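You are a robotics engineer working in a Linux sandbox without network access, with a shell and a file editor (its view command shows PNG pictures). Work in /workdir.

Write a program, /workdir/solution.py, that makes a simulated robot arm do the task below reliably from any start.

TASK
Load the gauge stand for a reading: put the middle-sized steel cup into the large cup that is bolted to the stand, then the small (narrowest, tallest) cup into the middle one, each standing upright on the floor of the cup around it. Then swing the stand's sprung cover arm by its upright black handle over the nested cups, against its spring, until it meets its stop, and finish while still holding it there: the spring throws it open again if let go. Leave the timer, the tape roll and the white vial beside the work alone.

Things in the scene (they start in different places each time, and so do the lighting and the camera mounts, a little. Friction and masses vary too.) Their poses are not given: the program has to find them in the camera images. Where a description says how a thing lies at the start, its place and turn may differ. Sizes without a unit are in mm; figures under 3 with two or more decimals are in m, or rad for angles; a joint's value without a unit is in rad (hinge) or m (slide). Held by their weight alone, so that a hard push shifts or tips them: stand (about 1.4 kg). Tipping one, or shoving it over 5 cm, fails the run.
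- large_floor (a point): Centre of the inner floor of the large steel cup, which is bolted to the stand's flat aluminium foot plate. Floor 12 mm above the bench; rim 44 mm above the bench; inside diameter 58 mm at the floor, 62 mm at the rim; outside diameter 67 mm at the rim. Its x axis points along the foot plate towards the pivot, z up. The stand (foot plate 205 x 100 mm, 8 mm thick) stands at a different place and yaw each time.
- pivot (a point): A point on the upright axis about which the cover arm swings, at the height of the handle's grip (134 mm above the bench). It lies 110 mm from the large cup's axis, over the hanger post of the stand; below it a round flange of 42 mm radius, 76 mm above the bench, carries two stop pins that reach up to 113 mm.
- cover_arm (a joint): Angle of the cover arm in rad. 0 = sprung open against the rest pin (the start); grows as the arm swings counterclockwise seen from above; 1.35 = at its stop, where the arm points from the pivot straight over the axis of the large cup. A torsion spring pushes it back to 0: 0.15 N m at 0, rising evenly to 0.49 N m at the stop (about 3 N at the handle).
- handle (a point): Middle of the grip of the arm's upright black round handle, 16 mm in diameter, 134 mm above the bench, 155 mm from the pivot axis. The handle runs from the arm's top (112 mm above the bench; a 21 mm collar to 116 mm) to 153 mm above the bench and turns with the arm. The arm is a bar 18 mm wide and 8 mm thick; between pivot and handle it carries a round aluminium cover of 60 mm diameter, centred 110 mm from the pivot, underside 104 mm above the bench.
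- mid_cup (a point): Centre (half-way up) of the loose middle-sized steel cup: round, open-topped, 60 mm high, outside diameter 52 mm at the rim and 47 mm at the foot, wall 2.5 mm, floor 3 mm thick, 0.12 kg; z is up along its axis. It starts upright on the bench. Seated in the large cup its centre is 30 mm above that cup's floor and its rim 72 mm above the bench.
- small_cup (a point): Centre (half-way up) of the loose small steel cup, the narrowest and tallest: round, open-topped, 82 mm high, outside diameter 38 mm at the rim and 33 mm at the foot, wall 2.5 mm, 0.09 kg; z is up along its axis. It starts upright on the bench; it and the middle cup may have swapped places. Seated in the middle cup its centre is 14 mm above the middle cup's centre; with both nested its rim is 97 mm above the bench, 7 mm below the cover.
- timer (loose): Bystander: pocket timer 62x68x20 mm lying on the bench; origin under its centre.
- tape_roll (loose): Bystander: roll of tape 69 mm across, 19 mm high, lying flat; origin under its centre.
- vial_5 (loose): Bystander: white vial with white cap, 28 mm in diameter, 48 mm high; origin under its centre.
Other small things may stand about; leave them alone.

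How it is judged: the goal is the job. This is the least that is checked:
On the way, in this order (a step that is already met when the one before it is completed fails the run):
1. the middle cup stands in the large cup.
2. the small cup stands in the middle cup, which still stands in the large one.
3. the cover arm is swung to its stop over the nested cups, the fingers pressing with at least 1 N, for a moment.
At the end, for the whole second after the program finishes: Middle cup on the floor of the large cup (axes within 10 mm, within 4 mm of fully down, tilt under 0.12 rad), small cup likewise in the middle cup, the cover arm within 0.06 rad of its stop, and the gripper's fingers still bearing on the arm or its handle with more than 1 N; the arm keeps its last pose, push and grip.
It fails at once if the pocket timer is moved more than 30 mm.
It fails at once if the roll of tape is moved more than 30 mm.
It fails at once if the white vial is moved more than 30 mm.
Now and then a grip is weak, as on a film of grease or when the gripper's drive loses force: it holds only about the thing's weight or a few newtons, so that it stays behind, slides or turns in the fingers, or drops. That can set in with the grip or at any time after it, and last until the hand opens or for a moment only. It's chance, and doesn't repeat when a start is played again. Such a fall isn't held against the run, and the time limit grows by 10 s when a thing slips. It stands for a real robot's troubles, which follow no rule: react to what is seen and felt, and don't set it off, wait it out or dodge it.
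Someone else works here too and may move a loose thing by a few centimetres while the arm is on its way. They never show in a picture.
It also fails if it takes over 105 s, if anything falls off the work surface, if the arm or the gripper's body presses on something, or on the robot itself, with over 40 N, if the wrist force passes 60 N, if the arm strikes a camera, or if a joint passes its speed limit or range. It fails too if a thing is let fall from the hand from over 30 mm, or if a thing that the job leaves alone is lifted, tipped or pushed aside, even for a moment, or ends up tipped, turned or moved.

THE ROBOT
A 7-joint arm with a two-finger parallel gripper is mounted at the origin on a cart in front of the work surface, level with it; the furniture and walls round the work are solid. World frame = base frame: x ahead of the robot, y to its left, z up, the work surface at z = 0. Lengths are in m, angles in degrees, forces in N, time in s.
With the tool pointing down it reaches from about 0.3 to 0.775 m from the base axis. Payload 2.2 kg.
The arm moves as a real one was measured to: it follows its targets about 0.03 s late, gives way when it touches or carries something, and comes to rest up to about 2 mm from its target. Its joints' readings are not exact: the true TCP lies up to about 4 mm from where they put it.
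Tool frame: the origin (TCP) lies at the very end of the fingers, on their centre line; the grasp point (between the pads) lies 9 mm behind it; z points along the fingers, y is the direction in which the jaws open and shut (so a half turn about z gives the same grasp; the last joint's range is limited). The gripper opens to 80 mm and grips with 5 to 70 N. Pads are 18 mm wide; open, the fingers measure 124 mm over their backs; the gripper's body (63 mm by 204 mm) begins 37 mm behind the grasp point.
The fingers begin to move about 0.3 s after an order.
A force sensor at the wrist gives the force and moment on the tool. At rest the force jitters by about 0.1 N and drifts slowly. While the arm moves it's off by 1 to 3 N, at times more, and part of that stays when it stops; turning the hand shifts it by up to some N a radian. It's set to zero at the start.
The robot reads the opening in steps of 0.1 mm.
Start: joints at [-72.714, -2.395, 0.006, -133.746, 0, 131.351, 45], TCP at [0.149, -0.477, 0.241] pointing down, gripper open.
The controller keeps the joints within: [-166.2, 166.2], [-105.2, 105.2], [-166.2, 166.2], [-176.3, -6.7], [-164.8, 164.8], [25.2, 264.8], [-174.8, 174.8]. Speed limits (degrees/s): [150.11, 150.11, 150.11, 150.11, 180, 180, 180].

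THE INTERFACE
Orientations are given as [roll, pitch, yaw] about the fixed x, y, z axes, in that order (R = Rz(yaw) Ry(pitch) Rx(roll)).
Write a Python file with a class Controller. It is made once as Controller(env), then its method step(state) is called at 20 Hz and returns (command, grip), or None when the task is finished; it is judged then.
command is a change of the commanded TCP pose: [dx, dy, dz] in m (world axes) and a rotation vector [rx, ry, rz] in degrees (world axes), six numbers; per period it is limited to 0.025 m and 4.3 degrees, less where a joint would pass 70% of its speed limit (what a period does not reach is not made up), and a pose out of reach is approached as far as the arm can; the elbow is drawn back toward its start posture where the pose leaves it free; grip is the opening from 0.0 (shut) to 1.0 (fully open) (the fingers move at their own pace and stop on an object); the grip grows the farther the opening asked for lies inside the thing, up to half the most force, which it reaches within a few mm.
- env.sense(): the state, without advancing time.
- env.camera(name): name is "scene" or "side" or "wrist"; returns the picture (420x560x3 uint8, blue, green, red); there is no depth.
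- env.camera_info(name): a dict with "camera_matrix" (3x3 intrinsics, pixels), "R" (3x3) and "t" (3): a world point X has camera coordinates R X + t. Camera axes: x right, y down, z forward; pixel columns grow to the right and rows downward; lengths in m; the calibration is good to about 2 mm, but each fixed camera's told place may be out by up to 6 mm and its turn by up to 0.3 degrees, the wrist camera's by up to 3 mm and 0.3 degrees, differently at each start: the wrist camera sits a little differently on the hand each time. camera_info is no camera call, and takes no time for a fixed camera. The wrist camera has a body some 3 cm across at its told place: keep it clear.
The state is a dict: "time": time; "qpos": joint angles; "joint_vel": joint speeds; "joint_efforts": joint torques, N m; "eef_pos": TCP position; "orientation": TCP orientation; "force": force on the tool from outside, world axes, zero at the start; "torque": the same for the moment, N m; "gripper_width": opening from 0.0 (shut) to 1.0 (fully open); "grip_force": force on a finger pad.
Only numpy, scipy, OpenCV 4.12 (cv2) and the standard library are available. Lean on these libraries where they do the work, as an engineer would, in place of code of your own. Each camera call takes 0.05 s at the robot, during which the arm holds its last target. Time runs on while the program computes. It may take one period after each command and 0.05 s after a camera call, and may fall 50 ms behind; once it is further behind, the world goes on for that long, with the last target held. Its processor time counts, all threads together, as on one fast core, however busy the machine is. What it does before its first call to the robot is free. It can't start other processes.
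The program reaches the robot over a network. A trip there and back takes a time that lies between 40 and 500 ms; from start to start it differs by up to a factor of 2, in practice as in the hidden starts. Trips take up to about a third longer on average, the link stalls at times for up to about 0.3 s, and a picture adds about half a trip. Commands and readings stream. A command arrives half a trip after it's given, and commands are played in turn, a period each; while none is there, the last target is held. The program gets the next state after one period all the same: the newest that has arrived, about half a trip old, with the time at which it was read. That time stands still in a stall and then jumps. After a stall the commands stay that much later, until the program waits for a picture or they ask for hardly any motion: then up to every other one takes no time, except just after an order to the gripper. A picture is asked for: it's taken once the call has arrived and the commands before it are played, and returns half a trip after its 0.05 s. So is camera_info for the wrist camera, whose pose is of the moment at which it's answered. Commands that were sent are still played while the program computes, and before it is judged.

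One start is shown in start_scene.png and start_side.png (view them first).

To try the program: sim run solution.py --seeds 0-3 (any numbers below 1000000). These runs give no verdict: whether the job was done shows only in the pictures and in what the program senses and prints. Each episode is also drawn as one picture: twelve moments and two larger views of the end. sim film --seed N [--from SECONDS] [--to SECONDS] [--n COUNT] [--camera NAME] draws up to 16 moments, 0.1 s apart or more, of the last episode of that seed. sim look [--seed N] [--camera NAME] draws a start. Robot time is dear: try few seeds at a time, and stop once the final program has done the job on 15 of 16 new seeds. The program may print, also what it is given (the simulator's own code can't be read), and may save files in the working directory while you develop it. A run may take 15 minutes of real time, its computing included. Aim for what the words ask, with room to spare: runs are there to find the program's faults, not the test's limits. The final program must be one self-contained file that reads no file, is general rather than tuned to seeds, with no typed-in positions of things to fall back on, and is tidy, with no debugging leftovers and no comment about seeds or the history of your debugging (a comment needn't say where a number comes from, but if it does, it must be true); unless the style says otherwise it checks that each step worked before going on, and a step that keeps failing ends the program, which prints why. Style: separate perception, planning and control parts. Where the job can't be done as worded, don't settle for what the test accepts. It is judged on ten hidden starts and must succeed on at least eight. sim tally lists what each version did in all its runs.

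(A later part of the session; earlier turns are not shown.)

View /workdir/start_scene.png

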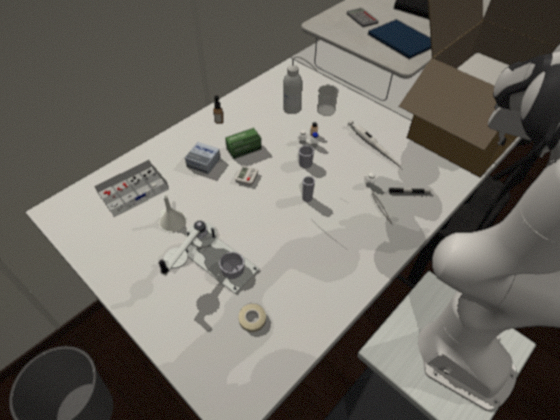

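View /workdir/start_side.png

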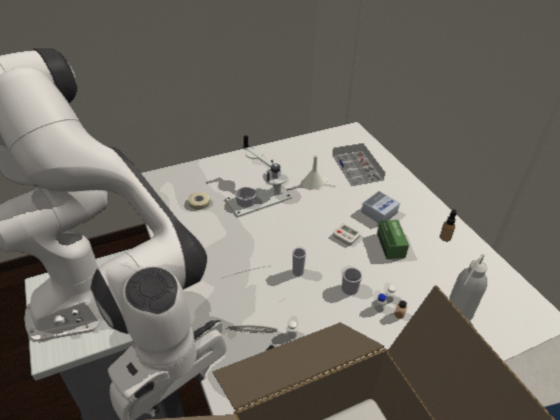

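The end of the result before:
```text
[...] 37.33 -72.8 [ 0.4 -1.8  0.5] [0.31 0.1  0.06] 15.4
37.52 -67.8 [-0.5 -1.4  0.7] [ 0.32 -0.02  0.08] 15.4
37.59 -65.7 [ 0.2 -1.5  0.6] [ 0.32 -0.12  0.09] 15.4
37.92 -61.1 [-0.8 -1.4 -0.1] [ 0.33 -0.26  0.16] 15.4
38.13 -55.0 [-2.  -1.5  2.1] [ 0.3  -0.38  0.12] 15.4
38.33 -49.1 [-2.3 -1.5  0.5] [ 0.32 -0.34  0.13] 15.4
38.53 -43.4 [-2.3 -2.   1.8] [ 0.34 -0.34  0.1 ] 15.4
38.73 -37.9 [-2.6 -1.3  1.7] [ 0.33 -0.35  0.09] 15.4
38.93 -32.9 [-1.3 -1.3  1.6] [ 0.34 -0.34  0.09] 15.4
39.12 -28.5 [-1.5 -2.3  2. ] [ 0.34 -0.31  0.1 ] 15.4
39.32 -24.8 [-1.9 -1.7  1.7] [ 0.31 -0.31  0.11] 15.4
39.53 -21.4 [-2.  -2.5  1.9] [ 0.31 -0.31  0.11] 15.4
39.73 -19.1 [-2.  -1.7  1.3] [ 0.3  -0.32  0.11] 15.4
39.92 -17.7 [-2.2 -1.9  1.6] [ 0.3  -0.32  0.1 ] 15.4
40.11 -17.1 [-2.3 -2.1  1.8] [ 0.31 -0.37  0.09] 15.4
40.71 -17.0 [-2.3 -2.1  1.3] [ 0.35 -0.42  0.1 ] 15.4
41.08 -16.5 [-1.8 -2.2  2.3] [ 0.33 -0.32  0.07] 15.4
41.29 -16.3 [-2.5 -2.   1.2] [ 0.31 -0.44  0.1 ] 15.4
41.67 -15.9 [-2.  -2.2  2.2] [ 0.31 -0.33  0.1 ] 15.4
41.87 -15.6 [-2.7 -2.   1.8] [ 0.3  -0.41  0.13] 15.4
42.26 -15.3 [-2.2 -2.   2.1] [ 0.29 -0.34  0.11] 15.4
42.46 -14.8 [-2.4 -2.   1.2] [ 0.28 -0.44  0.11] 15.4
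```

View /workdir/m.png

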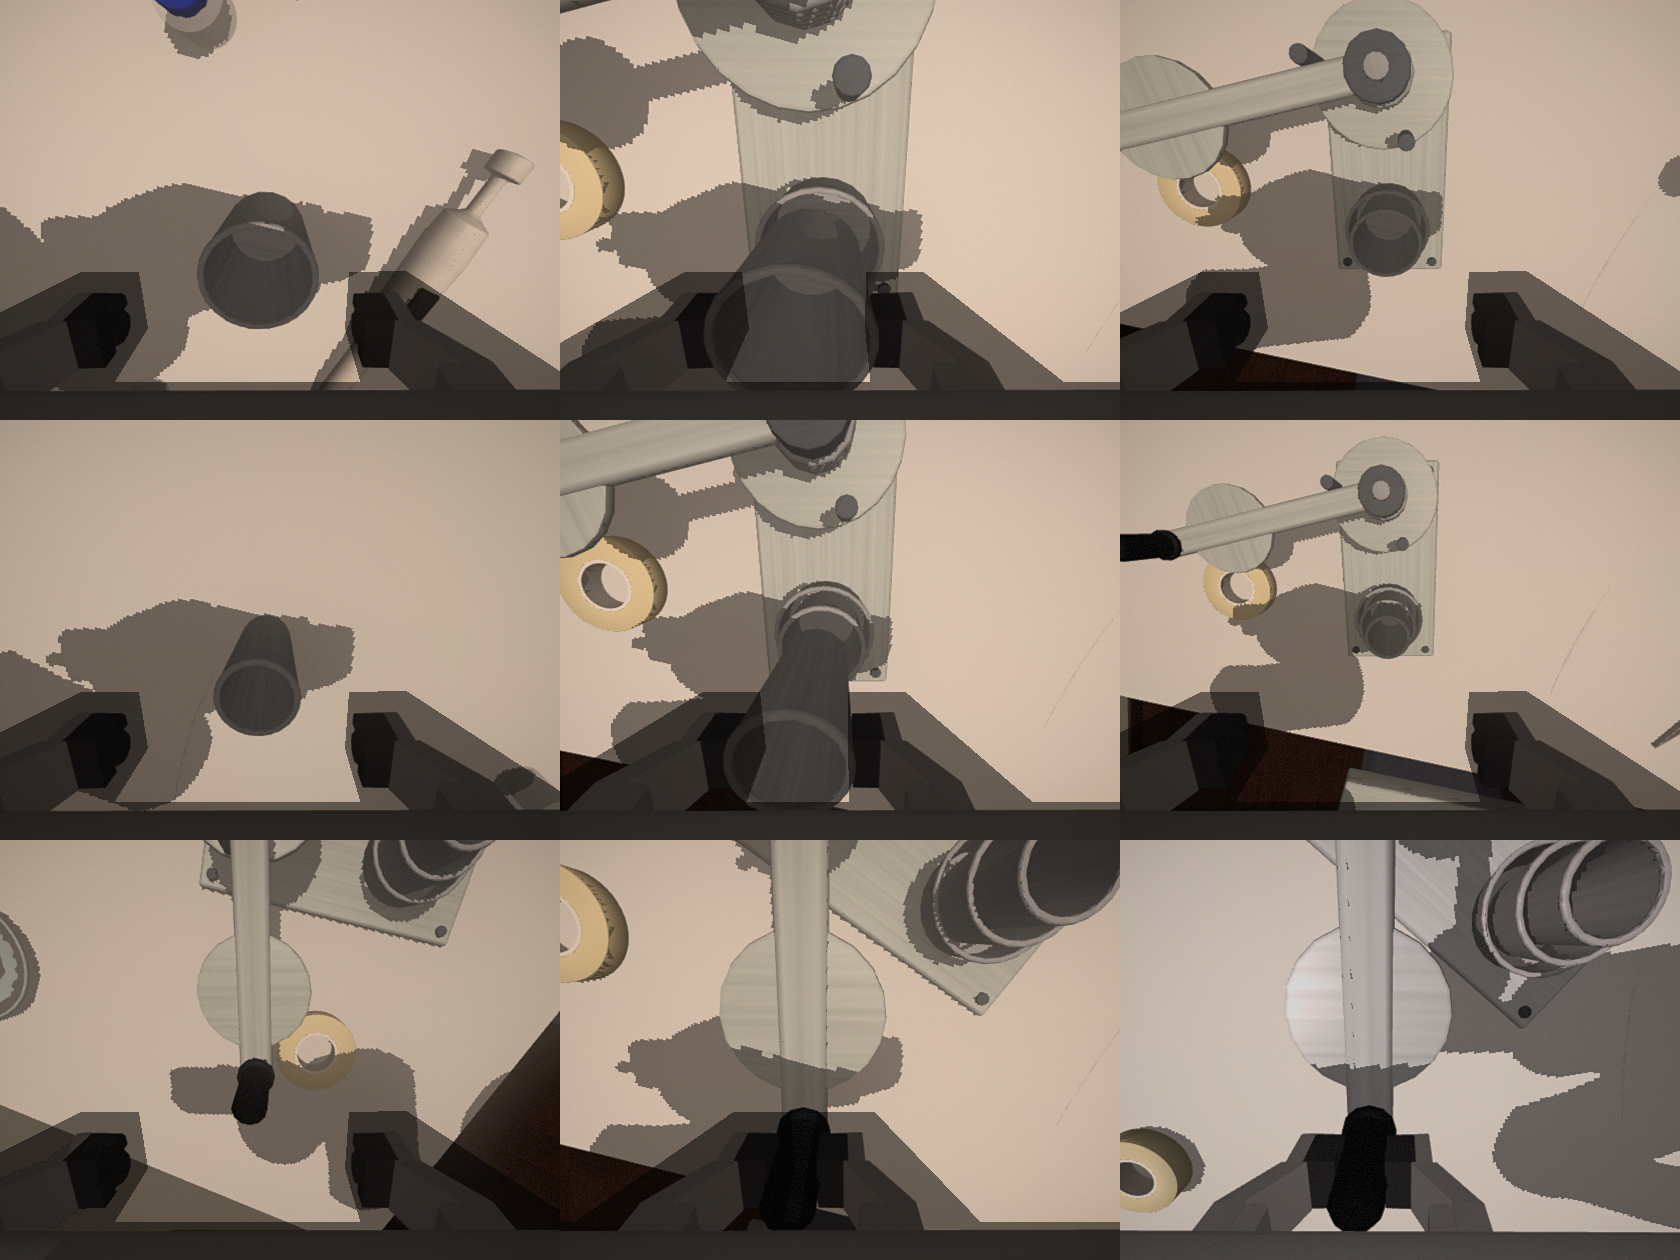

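```bash
cd /workdir; cat > lib.py <<'E'
exec(open('solution.py').read())
import pickle,glob,time
np.set_printoptions(precision=4,suppress=True,linewidth=170)
def load(f):
    V,L=pickle.load(open(f,'rb')); out=[]
    for d in V:
        v=View(d['im'],np.eye(3),np.eye(3),d['eye']); v.matrix=d['matrix']; v.focal=d['focal']; v.clear=d['clear']; v.im=d['im']; v.st=d['st']; out.append(v)
    return out,L
def draw(v,outs,k=2):
    im=cv2.resize(v.im,None,fx=k,fy=k,interpolation=cv2.INTER_CUBIC)
    for o in outs:
        for p,pol in zip(v.project(o[:,:3]),o[:,9]): cv2.circle(im,tuple(int(x) for x in np.clip((p+.5)*k-.5,-99,9999).round()),1,{1:(0,255,0),0:(0,255,255),-1:(0,0,255)}[int(pol)],-1)
    return im
def tile(ims,n,f='m.png'):
    ims=list(ims)+[ims[0]*0]*(-len(ims)%n); cv2.imwrite(f,np.vstack([np.hstack(ims[i:i+n]) for i in range(0,len(ims),n)]))
E
cat > t3.py <<'E'
exec(open('lib.py').read())
for f,s in zip(sorted(glob.glob('data/r_*')),[Stand(np.array([.4037,.1661,.001]),.2674),Stand(np.array([.5003,.115,0]),-.2472)]):
    V,L=load(f); v=V[-1]
    b,fit=align([v],lambda e,p:np.vstack([cup_outline(c,e,p+c.seat*UP,rim_only=True) for c in (MIDDLE,LARGE)]),s.base+0.06*heading(s.yaw-1.3),.05)
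    ys=np.arange(0,1.3,.01); sc=[agreement([v],lambda e:base_outline(e,b,s.yaw+y)[-16:])[0] for y in ys]; dy=ys[np.argmax(sc)]
    Rm=Rotation.from_rotvec(-s.yaw*UP); d=Rm.apply(b-s.base); Q=Rotation.from_rotvec(dy*UP).as_matrix()[:2,:2]
    print(fit,max(sc),'cup moved',d,'turn',dy,'centre',np.linalg.solve(np.eye(2)-Q,d[:2]))
    for st,p,o in L[::5]:
        if 36<st['time']<41: print(round(st['time'],2),((st['eef_pos'][2]-p[2])*1e3).round(1),st['orientation'].round(2),st['force'].round(1))
E
python3 t3.py
```

```text
0.5407990149731906 0.2909274399280548 cup moved [ 0.0525 -0.0964  0.    ] turn 1.04 centre [ 0.1105 -0.0023]
36.12 -0.1 [179.94   0.07 -62.05] [ 0.4  0.1 -0.3]
36.5 -0.4 [180.    -0.01 -62.02] [0.4 0.5 0.2]
36.74 -0.4 [-179.99   -0.09  -62.  ] [0.5 0.4 0.3]
37.11 -0.5 [-179.99   -0.16  -62.  ] [-0.5 -0.3  0.8]
37.36 -0.5 [-179.98   -0.18  -62.01] [-0.6 -0.4  1. ]
37.62 -0.5 [-179.99   -0.2   -61.26] [1.6 1.1 0.2]
37.87 -0.5 [179.99  -0.22 -59.06] [ 1.2  0.9 -0.3]
38.12 -0.5 [179.96  -0.24 -55.57] [ 0.8  1.3 -0. ]
38.35 -0.6 [179.94  -0.24 -51.21] [2.2 1.3 0.1]
38.62 -0.7 [179.91  -0.21 -45.17] [ 1.7  2.6 -0.9]
38.87 -0.7 [179.86  -0.23 -38.66] [ 0.8  3.5 -1.7]
39.12 -0.8 [179.81  -0.19 -31.65] [ 0.   3.7 -1.1]
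39.37 -0.9 [179.79  -0.13 -24.38] [ 0.1  4.2 -1.1]
39.62 -1.0 [179.76  -0.07 -17.13] [ 0.5  3.3 -1.3]
39.85 -1.0 [179.75  -0.02 -10.63] [-0.8  4.  -1.3]
40.12 -1.1 [179.82   0.03  -5.91] [-1.1  5.5 -0.2]
40.37 -1.1 [179.82   0.08   0.03] [-0.5  3.7 -1.5]
40.6 -1.1 [179.85   0.16   4.62] [-0.5  4.3 -1.8]
40.87 -1.1 [179.92   0.19   8.68] [-0.9  4.3 -1.1]
0.5472923166611615 0.37369462847709656 cup moved [ 0.0436 -0.0911  0.    ] turn 0.93 centre [ 0.1126 -0.0021]
36.08 -0.1 [-179.95   -0.02  -91.17] [ 0.8 -0.3 -0.4]
36.33 -0.1 [-179.97   -0.14  -90.14] [ 0.7 -0.5 -0. ]
36.58 -0.2 [-179.98   -0.14  -87.56] [ 1.3 -0.7 -0.4]
36.82 -0.2 [-179.99   -0.15  -83.79] [ 1.6 -0.4 -0.3]
37.06 -0.3 [179.99  -0.15 -78.97] [ 1.9  0.4 -0.8]
37.33 -0.3 [179.97  -0.14 -72.84] [ 1.8  0.1 -0.5]
37.58 -0.4 [179.96  -0.1  -66.17] [ 1.8  0.3 -0.6]
37.83 -0.4 [-179.93   -0.03  -61.47] [ 0.2  2.  -1.9]
38.08 -0.5 [179.82   0.01 -56.47] [-0.3  2.2 -0.8]
38.33 -0.6 [179.91  -0.   -49.11] [-0.3  2.7 -0.5]
38.58 -0.7 [179.9   -0.01 -41.98] [-0.1  2.9 -1.2]
38.82 -0.8 [179.84  -0.07 -35.76] [-0.9  3.  -2.4]
39.08 -0.8 [179.79  -0.09 -29.43] [-0.7  2.5 -1.9]
39.32 -0.9 [179.81  -0.03 -24.79] [-1.   2.3 -1.7]
39.58 -0.9 [179.82   0.01 -20.82] [-1.6  2.3 -1.9]
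39.83 -0.9 [179.83   0.03 -18.22] [-1.1  2.7 -1.8]
40.08 -0.9 [179.85   0.05 -17.13] [-1.8  2.5 -1.6]
40.71 -0.9 [179.86   0.06 -17.04] [-1.6  2.7 -1.3]
```

```bash
cd /workdir; cat > exp_tail.py <<'E'

def run(self):
    yield from self.survey()
    arm=self.arm; stand=self.stand
    yield from self.travel(level(stand.base + 0.02 * heading(stand.yaw),0.24),pointing_down(stand.yaw))
    view=yield from arm.look(); self.stand,fit=refine_stand(view,stand); stand=self.stand; self.note(f"{stand}")
    yield from arm.move(stand.handle() + 0.175 * UP, pointing_down(handle_yaw(stand, 0.0)))
    view = yield from arm.look()
    handle, fit = align([view], handle_outline, stand.handle(), 0.008)
    error = handle - stand.handle()
    z=[.126]
    def pose(opening):
        rotation = pointing_down(handle_yaw(stand, opening))
        return (stand.handle(opening) + z[0] * UP + error * max(1 - opening / ARM_TRAVEL, 0)+rotation.apply([0,OFF,0])), rotation
    arm.opening = 0.04
    yield from arm.move(pose(0.0)[0], speed=0.06, via=pose(0.0)[0] + 0.04 * UP)
    yield from arm.settle()
    rest = arm.force; t0=arm.attitude.inv().apply(arm.state['torque'])
    def rep(o): self.note(f"{o:.2f} z{z[0]:.4f} {arm.attitude.inv().apply(arm.force - rest).round(1)} {arm.attitude.inv().apply(arm.tcp - arm.position)} {(arm.attitude.inv().apply(arm.state['torque'])-t0).round(2)} {arm.width:.4f} {arm.state['grip_force']:.1f}")
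    yield from arm.grip(W); rep(0)
    if PRESS:
        for i in range(14):
            z[0]-=.0012; yield from arm.move(*pose(0)); yield from arm.settle(); rep(0)
            if (arm.force-rest)[2]>2.5: break
    o0=0
    for o in [.25,.5,.75,1,1.2,1.3,1.32,1.34,1.36,1.38]:
        z0=z[0]; dz=(min(3+14*o,15)-(arm.force-rest)[2])/2700 if PRESS else 0
        def path(s):
            z[0]=z0-dz*s; return pose(o0+(o-o0)*s)
        yield from arm.follow(path,max((o-o0)*4,.2)); o0=o
        p=arm.position; yield from arm.look(); arm.position=p; rep(o)
Job.run=run
E
(cat dev.py; echo "W,OFF,PRESS=.020,.002,False"; cat exp_tail.py) > e1.py; (cat dev.py; echo "W,OFF,PRESS=.0165,0,True"; cat exp_tail.py) > e2.py; sim run e1.py --seeds 2; sim run e2.py --seeds 2
python3 -c "
exec(open('lib.py').read())
ims=[]
for f in sorted(glob.glob('data/r_*'))[-2:]:
    V,L=load(f); ims+=[V[i].im for i in (4,6,7,8,10,12)]
tile(ims,3)"
```

View /workdir/m.png

```text
seed 2: ran (22.23 s, 0.63 s of it while the program computed)
  peaks (forces smoothed over 0.04 s; joint_speed as a share of its limit): {'wrist_N': 3.35, 'joint_speed': 0.46}
  printed:
      3.5 s  stand Stand(base=array([ 0.5028,  0.1151, -0.0027]), yaw=np.float64(-0.24575439482133732)) 0.70
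      3.5 s  middle cup [ 0.5165 -0.1486  0.    ] 0.78
      3.5 s  small cup [ 0.4569 -0.0095  0.    ] 0.84
      3.5 s  vials [[0.747, -0.362], [0.71, -0.323], [0.608, 0.319], [0.736, -0.334], [0.609, 0.265], [0.452, -0.279], [0.603, 0.117], [0.753, -0.306], [0.588, 0.24], [0.63, 0.24], [0.345, -0.362], [0.332, -0.376]]
      5.5 s  Stand(base=array([ 0.5003,  0.1152, -0.0014]), yaw=np.float64(-0.2472693858003684))
     10.0 s  0.00 z0.1260 [-0.5 -0.8  0.7] [-0.0002 -0.0002 -0.0002] [ 0.23 -0.1  -0.01] 0.0201 0.5
     11.5 s  0.25 z0.1260 [-1.3 -1.6  1.1] [-0.0014 -0.0008 -0.0002] [ 0.29 -0.22 -0.01] 0.0201 0.7
     12.9 s  0.50 z0.1260 [-1.6 -1.9  0.5] [-0.0016 -0.0012 -0.0003] [ 0.33 -0.28 -0.02] 0.0201 0.8
     14.4 s  0.75 z0.1260 [-1.4 -2.7  1.1] [-0.0013 -0.0012 -0.0002] [ 0.33 -0.26 -0.03] 0.0201 0.8
     15.9 s  1.00 z0.1260 [-2.5 -3.2  0.8] [-0.0015 -0.0016 -0.0002] [ 0.42 -0.38 -0.  ] 0.0201 1.0
     17.2 s  1.20 z0.1260 [-1.7 -3.1  1.1] [-0.0011 -0.0016 -0.0002] [ 0.41 -0.26 -0.  ] 0.0201 0.9
     18.1 s  1.30 z0.1260 [-2.  -3.7  0.9] [-0.0013 -0.0013 -0.0003] [ 0.45 -0.36 -0.  ] 0.0201 1.1
     18.8 s  1.32 z0.1260 [-1.4 -3.4  1.1] [-0.001  -0.0016 -0.0003] [ 0.41 -0.25  0.  ] 0.0201 1.0
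     19.5 s  1.34 z0.1260 [-2.  -4.   0.3] [-0.0011 -0.0021 -0.0003] [ 0.47 -0.39 -0.  ] 0.0201 1.0
     20.2 s  1.36 z0.1260 [-2.4 -3.9  0.7] [-0.0014 -0.0017 -0.0003] [ 0.47 -0.45 -0.  ] 0.0201 1.1
     20.9 s  1.38 z0.1260 [-2.5 -3.8  0.4] [-0.0014 -0.0019 -0.0002] [ 0.48 -0.48 -0.02] 0.0201 1.1
    /workdir/data/r_224857377.pkl
seed 2 drawn, picture: /workdir/pics/film_10_2.png
1 run
seed 2: ran (26.76 s, 0.79 s of it while the program computed)
  peaks (forces smoothed over 0.04 s; joint_speed as a share of its limit): {'wrist_N': 18.24, 'joint_speed': 0.46}
  printed:
      3.5 s  stand Stand(base=array([ 0.5028,  0.1151, -0.0027]), yaw=np.float64(-0.24575439482133732)) 0.70
      3.5 s  middle cup [ 0.5165 -0.1486  0.    ] 0.78
      3.5 s  small cup [ 0.4569 -0.0095  0.    ] 0.84
      3.5 s  vials [[0.747, -0.362], [0.71, -0.323], [0.608, 0.319], [0.736, -0.334], [0.609, 0.265], [0.452, -0.279], [0.603, 0.117], [0.753, -0.306], [0.588, 0.24], [0.63, 0.24], [0.345, -0.362], [0.332, -0.376]]
      5.6 s  Stand(base=array([ 0.5003,  0.1151, -0.0016]), yaw=np.float64(-0.24679615629416438))
     10.2 s  0.00 z0.1260 [-0.3 -0.8  0.2] [-0.0002 -0.0002 -0.0002] [ 0.21 -0.08 -0.02] 0.0165 0.5
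     10.7 s  0.00 z0.1248 [-0.3 -0.6 -0.7] [-0.0002 -0.0002 -0.0013] [ 0.18 -0.03 -0.04] 0.0165 0.4
     11.3 s  0.00 z0.1236 [-0.  -0.7 -1.1] [-0.     -0.0003 -0.0015] [ 0.16 -0.   -0.03] 0.0165 0.4
     11.8 s  0.00 z0.1224 [-0.1 -0.7 -1. ] [-0.     -0.0003 -0.0014] [ 0.16  0.02 -0.01] 0.0165 0.3
     12.3 s  0.00 z0.1212 [ 0.1 -0.9 -0.9] [-0.     -0.0003 -0.0015] [ 0.13  0.01 -0.01] 0.0165 0.3
     12.9 s  0.00 z0.1200 [ 0.1 -0.6 -1. ] [-0.     -0.0003 -0.0014] [ 0.15  0.04 -0.02] 0.0165 0.3
     13.4 s  0.00 z0.1188 [ 0.1 -0.7 -0.9] [-0.     -0.0003 -0.0015] [ 0.16  0.02 -0.02] 0.0165 0.3
     13.9 s  0.00 z0.1176 [ 0.3 -0.7 -1.5] [-0.0001 -0.0003 -0.0016] [0.1  0.03 0.  ] 0.0165 0.8
     14.5 s  0.00 z0.1164 [ 0.2 -0.2 -2.9] [-0.     -0.0004 -0.0027] [ 0.08  0.08 -0.  ] 0.0165 1.3
     15.9 s  0.25 z0.1151 [ 0.4 -1.5 -5.4] [-0.0003 -0.0019 -0.0036] [ 0.31  0.12 -0.  ] 0.0165 2.6
     17.5 s  0.50 z0.1134 [-0.  -2.4 -7.6] [-0.0006 -0.0027 -0.0049] [0.38 0.09 0.  ] 0.0165 3.8
     19.0 s  0.75 z0.1112 [ -1.5  -3.2 -11.8] [-0.0007 -0.0041 -0.0067] [ 0.49 -0.21  0.01] 0.0165 5.9
     20.5 s  1.00 z0.1100 [ -3.7  -3.9 -14.3] [-0.0008 -0.005  -0.0076] [ 0.64 -0.66 -0.01] 0.0165 7.6
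     21.8 s  1.20 z0.1097 [ -5.3  -4.6 -16.7] [-0.0008 -0.0051 -0.0078] [ 0.77 -1.05 -0.02] 0.0165 8.7
     22.6 s  1.30 z0.1104 [ -5.2  -4.6 -15. ] [-0.0009 -0.0043 -0.0072] [ 0.82 -1.08 -0.03] 0.0165 8.5
     23.3 s  1.32 z0.1104 [ -6.   -5.1 -15.9] [-0.0008 -0.0048 -0.0072] [ 0.85 -1.21 -0.04] 0.0165 8.7
     24.0 s  1.34 z0.1107 [ -5.6  -4.9 -14.9] [-0.0008 -0.0045 -0.0069] [ 0.84 -1.13 -0.04] 0.0165 8.4
     24.7 s  1.36 z0.1107 [ -6.1  -5.  -15.8] [-0.0008 -0.0045 -0.0069] [ 0.86 -1.26 -0.03] 0.0165 8.7
     25.4 s  1.38 z0.1109 [ -6.2  -5.3 -15.2] [-0.0008 -0.0044 -0.0066] [ 0.87 -1.29 -0.05] 0.0165 8.6
    /workdir/data/r_224934227.pkl
seed 2 drawn, picture: /workdir/pics/film_11_2.png
1 run
```

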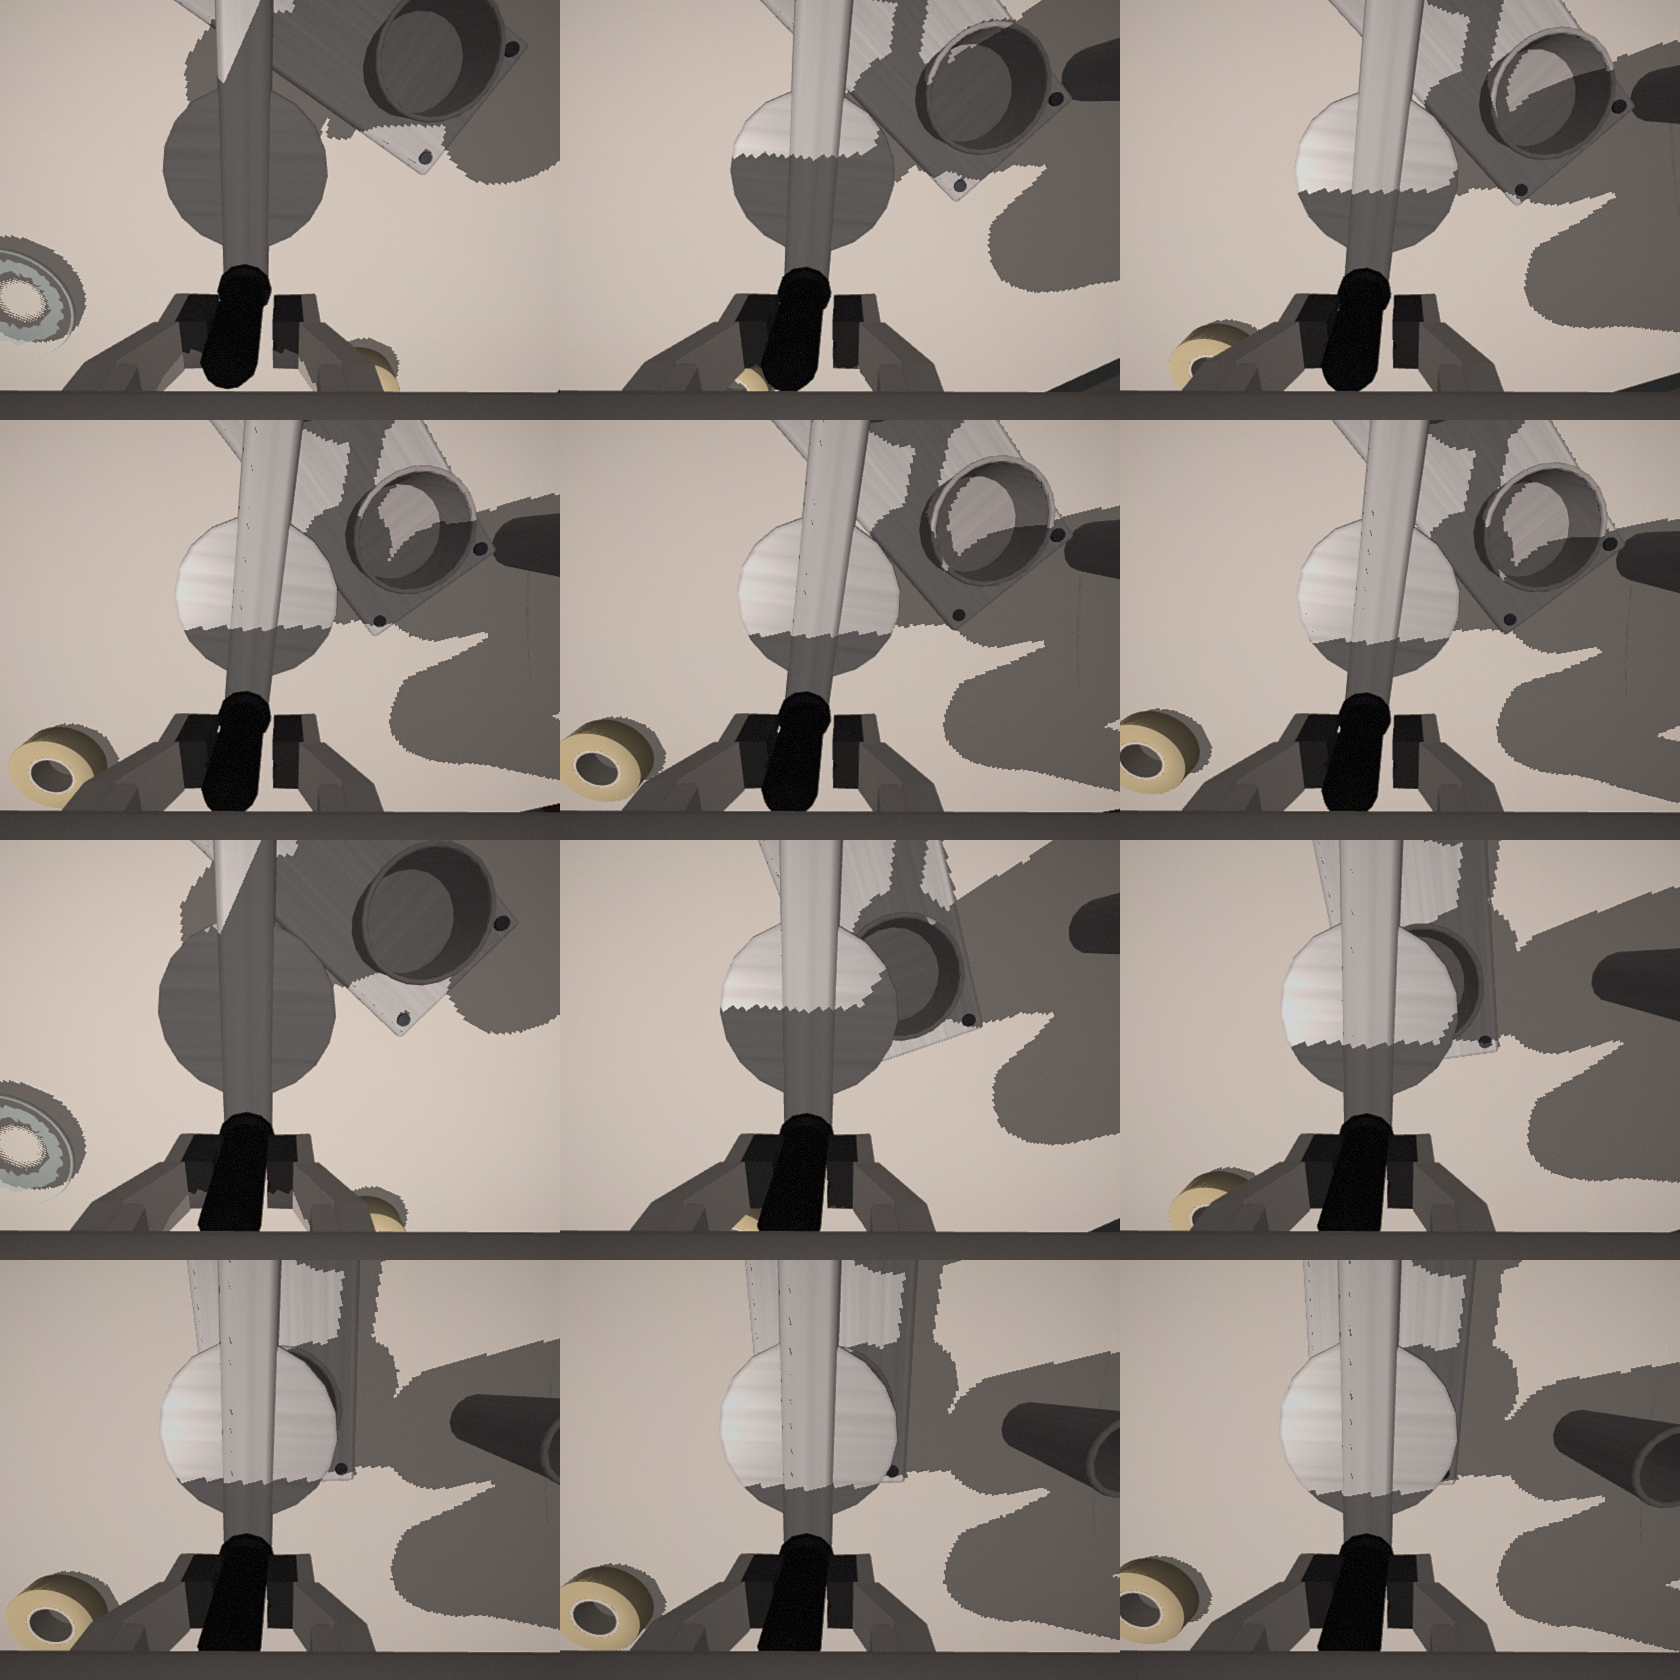

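```bash
cd /workdir; cat > t4.py <<'E'
exec(open('lib.py').read())
for f in sorted(glob.glob('data/p1*'))+sorted(glob.glob('data/p0*')):
    rec,log=pickle.load(open(f,'rb'))
    print([ (r[3]['force'].round(1).tolist(),r[3]['torque'].round(2).tolist()) for r in rec[3:6]])
    F=np.array([np.r_[s['force'],s['torque']] for s,p in log if s['time']>6]); print('   sd moving',F.std(0).round(2))
V,L=load(sorted(glob.glob('data/r_*'))[-1])
for s,p,o in L[::4]:
    if 14<s['time']<23:
      r=Rotation.from_euler('xyz',s['orientation'],degrees=True).inv(); print(round(s['time'],2),s['orientation'].round(1),r.apply(s['force']).round(1),r.apply(s['torque']).round(2))
E
python3 t4.py
```

```text
[([-1.3, 0.2, -0.4], [0.02, 0.06, -0.01]), ([-1.4, -0.2, -0.4], [0.04, 0.06, -0.0]), ([-1.2, 0.0, -0.3], [0.04, 0.05, -0.01])]
   sd moving [0.47 0.89 0.5  0.08 0.01 0.01]
[([1.1, 3.4, 0.1], [0.04, 0.04, 0.05]), ([1.1, 3.5, 0.3], [0.03, 0.03, 0.05]), ([1.0, 3.7, 0.1], [0.04, 0.02, 0.06])]
   sd moving [0.43 0.96 0.55 0.08 0.02 0.01]
[([2.5, -0.8, -0.1], [-0.01, -0.04, 0.02]), ([2.7, -0.6, 0.0], [0.02, -0.03, 0.02]), ([2.4, -0.7, 0.0], [-0.01, -0.04, 0.02])]
   sd moving [0.42 0.95 0.5  0.08 0.01 0.01]
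[([-0.3, 1.0, 0.2], [0.02, 0.05, -0.01]), ([-0.4, 1.3, -0.0], [0.02, 0.04, -0.0]), ([-0.3, 1.2, 0.1], [0.01, 0.04, -0.01])]
   sd moving [0.56 0.77 0.5  0.08 0.02 0.01]
[([-0.8, -2.1, -0.2], [-0.11, 0.08, 0.07]), ([-1.2, -1.9, -0.3], [-0.09, 0.12, 0.09]), ([-1.0, -1.6, 0.0], [-0.08, 0.1, 0.07])]
   sd moving [0.57 0.98 0.51 0.09 0.02 0.01]
[([-3.4, -0.8, 0.1], [-0.01, 0.16, -0.09]), ([-3.0, -0.5, 0.3], [0.01, 0.14, -0.08]), ([-3.3, -0.6, 0.2], [-0.01, 0.14, -0.09])]
   sd moving [0.36 0.9  0.56 0.08 0.02 0.01]
[([-5.1, -2.4, -0.0], [-0.06, 0.21, 0.04]), ([-5.1, -2.3, -0.0], [-0.07, 0.21, 0.05]), ([-5.1, -2.5, -0.1], [-0.07, 0.21, 0.05])]
   sd moving [0.33 0.43 0.35 0.03 0.01 0.01]
14.09 [-179.9   -0.1  -91.3] [ 0.8 -0.5 -1.5] [0.13 0.01 0.  ]
14.28 [-179.9   -0.1  -91.3] [ 0.7 -0.4 -2.1] [ 0.1   0.01 -0.02]
14.66 [-179.9   -0.1  -91.3] [ 0.5 -0.3 -2.9] [ 0.04  0.07 -0.01]
14.87 [-179.8   -0.1  -90. ] [ 0.9 -1.6 -4.4] [ 0.3  0.1 -0. ]
15.05 [-179.9   -0.1  -86.7] [ 1.4 -1.2 -4.4] [0.26 0.24 0.  ]
15.25 [-179.9   -0.2  -82.6] [ 0.9 -0.6 -4.3] [0.28 0.22 0.  ]
15.47 [-179.8   -0.1  -78.6] [ 1.1 -0.9 -5.6] [ 0.3   0.18 -0.01]
15.98 [-179.7   -0.1  -77.2] [ 0.5 -1.4 -5.1] [ 0.3   0.1  -0.01]
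16.17 [-179.7   -0.1  -77.1] [ 0.6 -1.4 -5.3] [ 0.33  0.1  -0.  ]
16.38 [-179.8   -0.1  -74.9] [ 1.  -1.6 -6.3] [0.37 0.11 0.  ]
16.57 [-179.8   -0.2  -71.1] [ 1.1 -1.6 -6.3] [0.37 0.15 0.02]
16.78 [-179.7   -0.1  -66.5] [ 0.5 -1.  -7. ] [0.38 0.08 0.01]
16.98 [-179.7   -0.1  -64.2] [ 0.1 -1.4 -6.9] [ 0.32 -0.02 -0.01]
17.59 [-179.6   -0.1  -62.9] [ 0.3 -2.1 -7.4] [0.4  0.06 0.01]
17.8 [-179.7   -0.2  -62.4] [ 0.3 -2.1 -8.3] [0.42 0.04 0.03]
18.0 [-179.7   -0.2  -59.8] [ 0.2 -2.1 -9.3] [0.42 0.05 0.02]
18.2 [-179.7   -0.2  -55.6] [ -0.1  -2.4 -10.2] [ 0.47 -0.12  0.01]
18.4 [-179.6   -0.2  -51.6] [ -1.   -2.4 -10.9] [ 0.5  -0.22  0.01]
18.6 [-179.6   -0.2  -48.9] [ -1.5  -2.4 -11.3] [ 0.48 -0.25 -0.  ]
18.97 [-179.5   -0.2  -48.5] [ -1.2  -2.8 -11.6] [ 0.49 -0.24  0.01]
19.31 [-179.5   -0.2  -48.4] [ -1.4  -2.9 -12.2] [ 0.52 -0.3   0.02]
19.51 [-179.6   -0.3  -46.2] [ -1.   -2.8 -12.1] [ 0.55 -0.22  0.03]
19.7 [-179.7   -0.4  -42.3] [ -2.9  -2.8 -13.4] [ 0.59 -0.57  0.01]
19.91 [-179.7   -0.4  -37.8] [ -4.3  -2.9 -13.9] [ 0.61 -0.76 -0.01]
20.11 [-179.7   -0.4  -34.8] [ -4.1  -3.2 -14.8] [ 0.62 -0.81 -0.01]
20.73 [-179.6   -0.4  -34.1] [ -3.6  -3.7 -14.3] [ 0.65 -0.73  0.  ]
20.93 [-179.7   -0.4  -32.1] [ -3.8  -3.9 -16. ] [ 0.68 -0.71  0.02]
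21.12 [-179.8   -0.4  -28. ] [ -5.   -3.5 -16.2] [ 0.72 -1.    0.03]
21.31 [-179.8   -0.4  -24.4] [ -5.9  -4.6 -16.6] [ 0.77 -1.14 -0.01]
21.81 [-179.7   -0.4  -22.7] [ -5.4  -4.2 -16.5] [ 0.76 -1.08 -0.02]
22.0 [-179.7   -0.4  -22.4] [ -5.3  -4.3 -17.3] [ 0.81 -1.17 -0.  ]
22.2 [-179.9   -0.3  -19.3] [ -5.7  -4.5 -17. ] [ 0.82 -1.17 -0.01]
22.71 [-179.8   -0.3  -16.9] [ -5.3  -4.1 -14.9] [ 0.82 -1.09 -0.04]
22.9 [-179.8   -0.3  -16.7] [ -5.5  -4.2 -15.1] [ 0.85 -1.13 -0.02]
```

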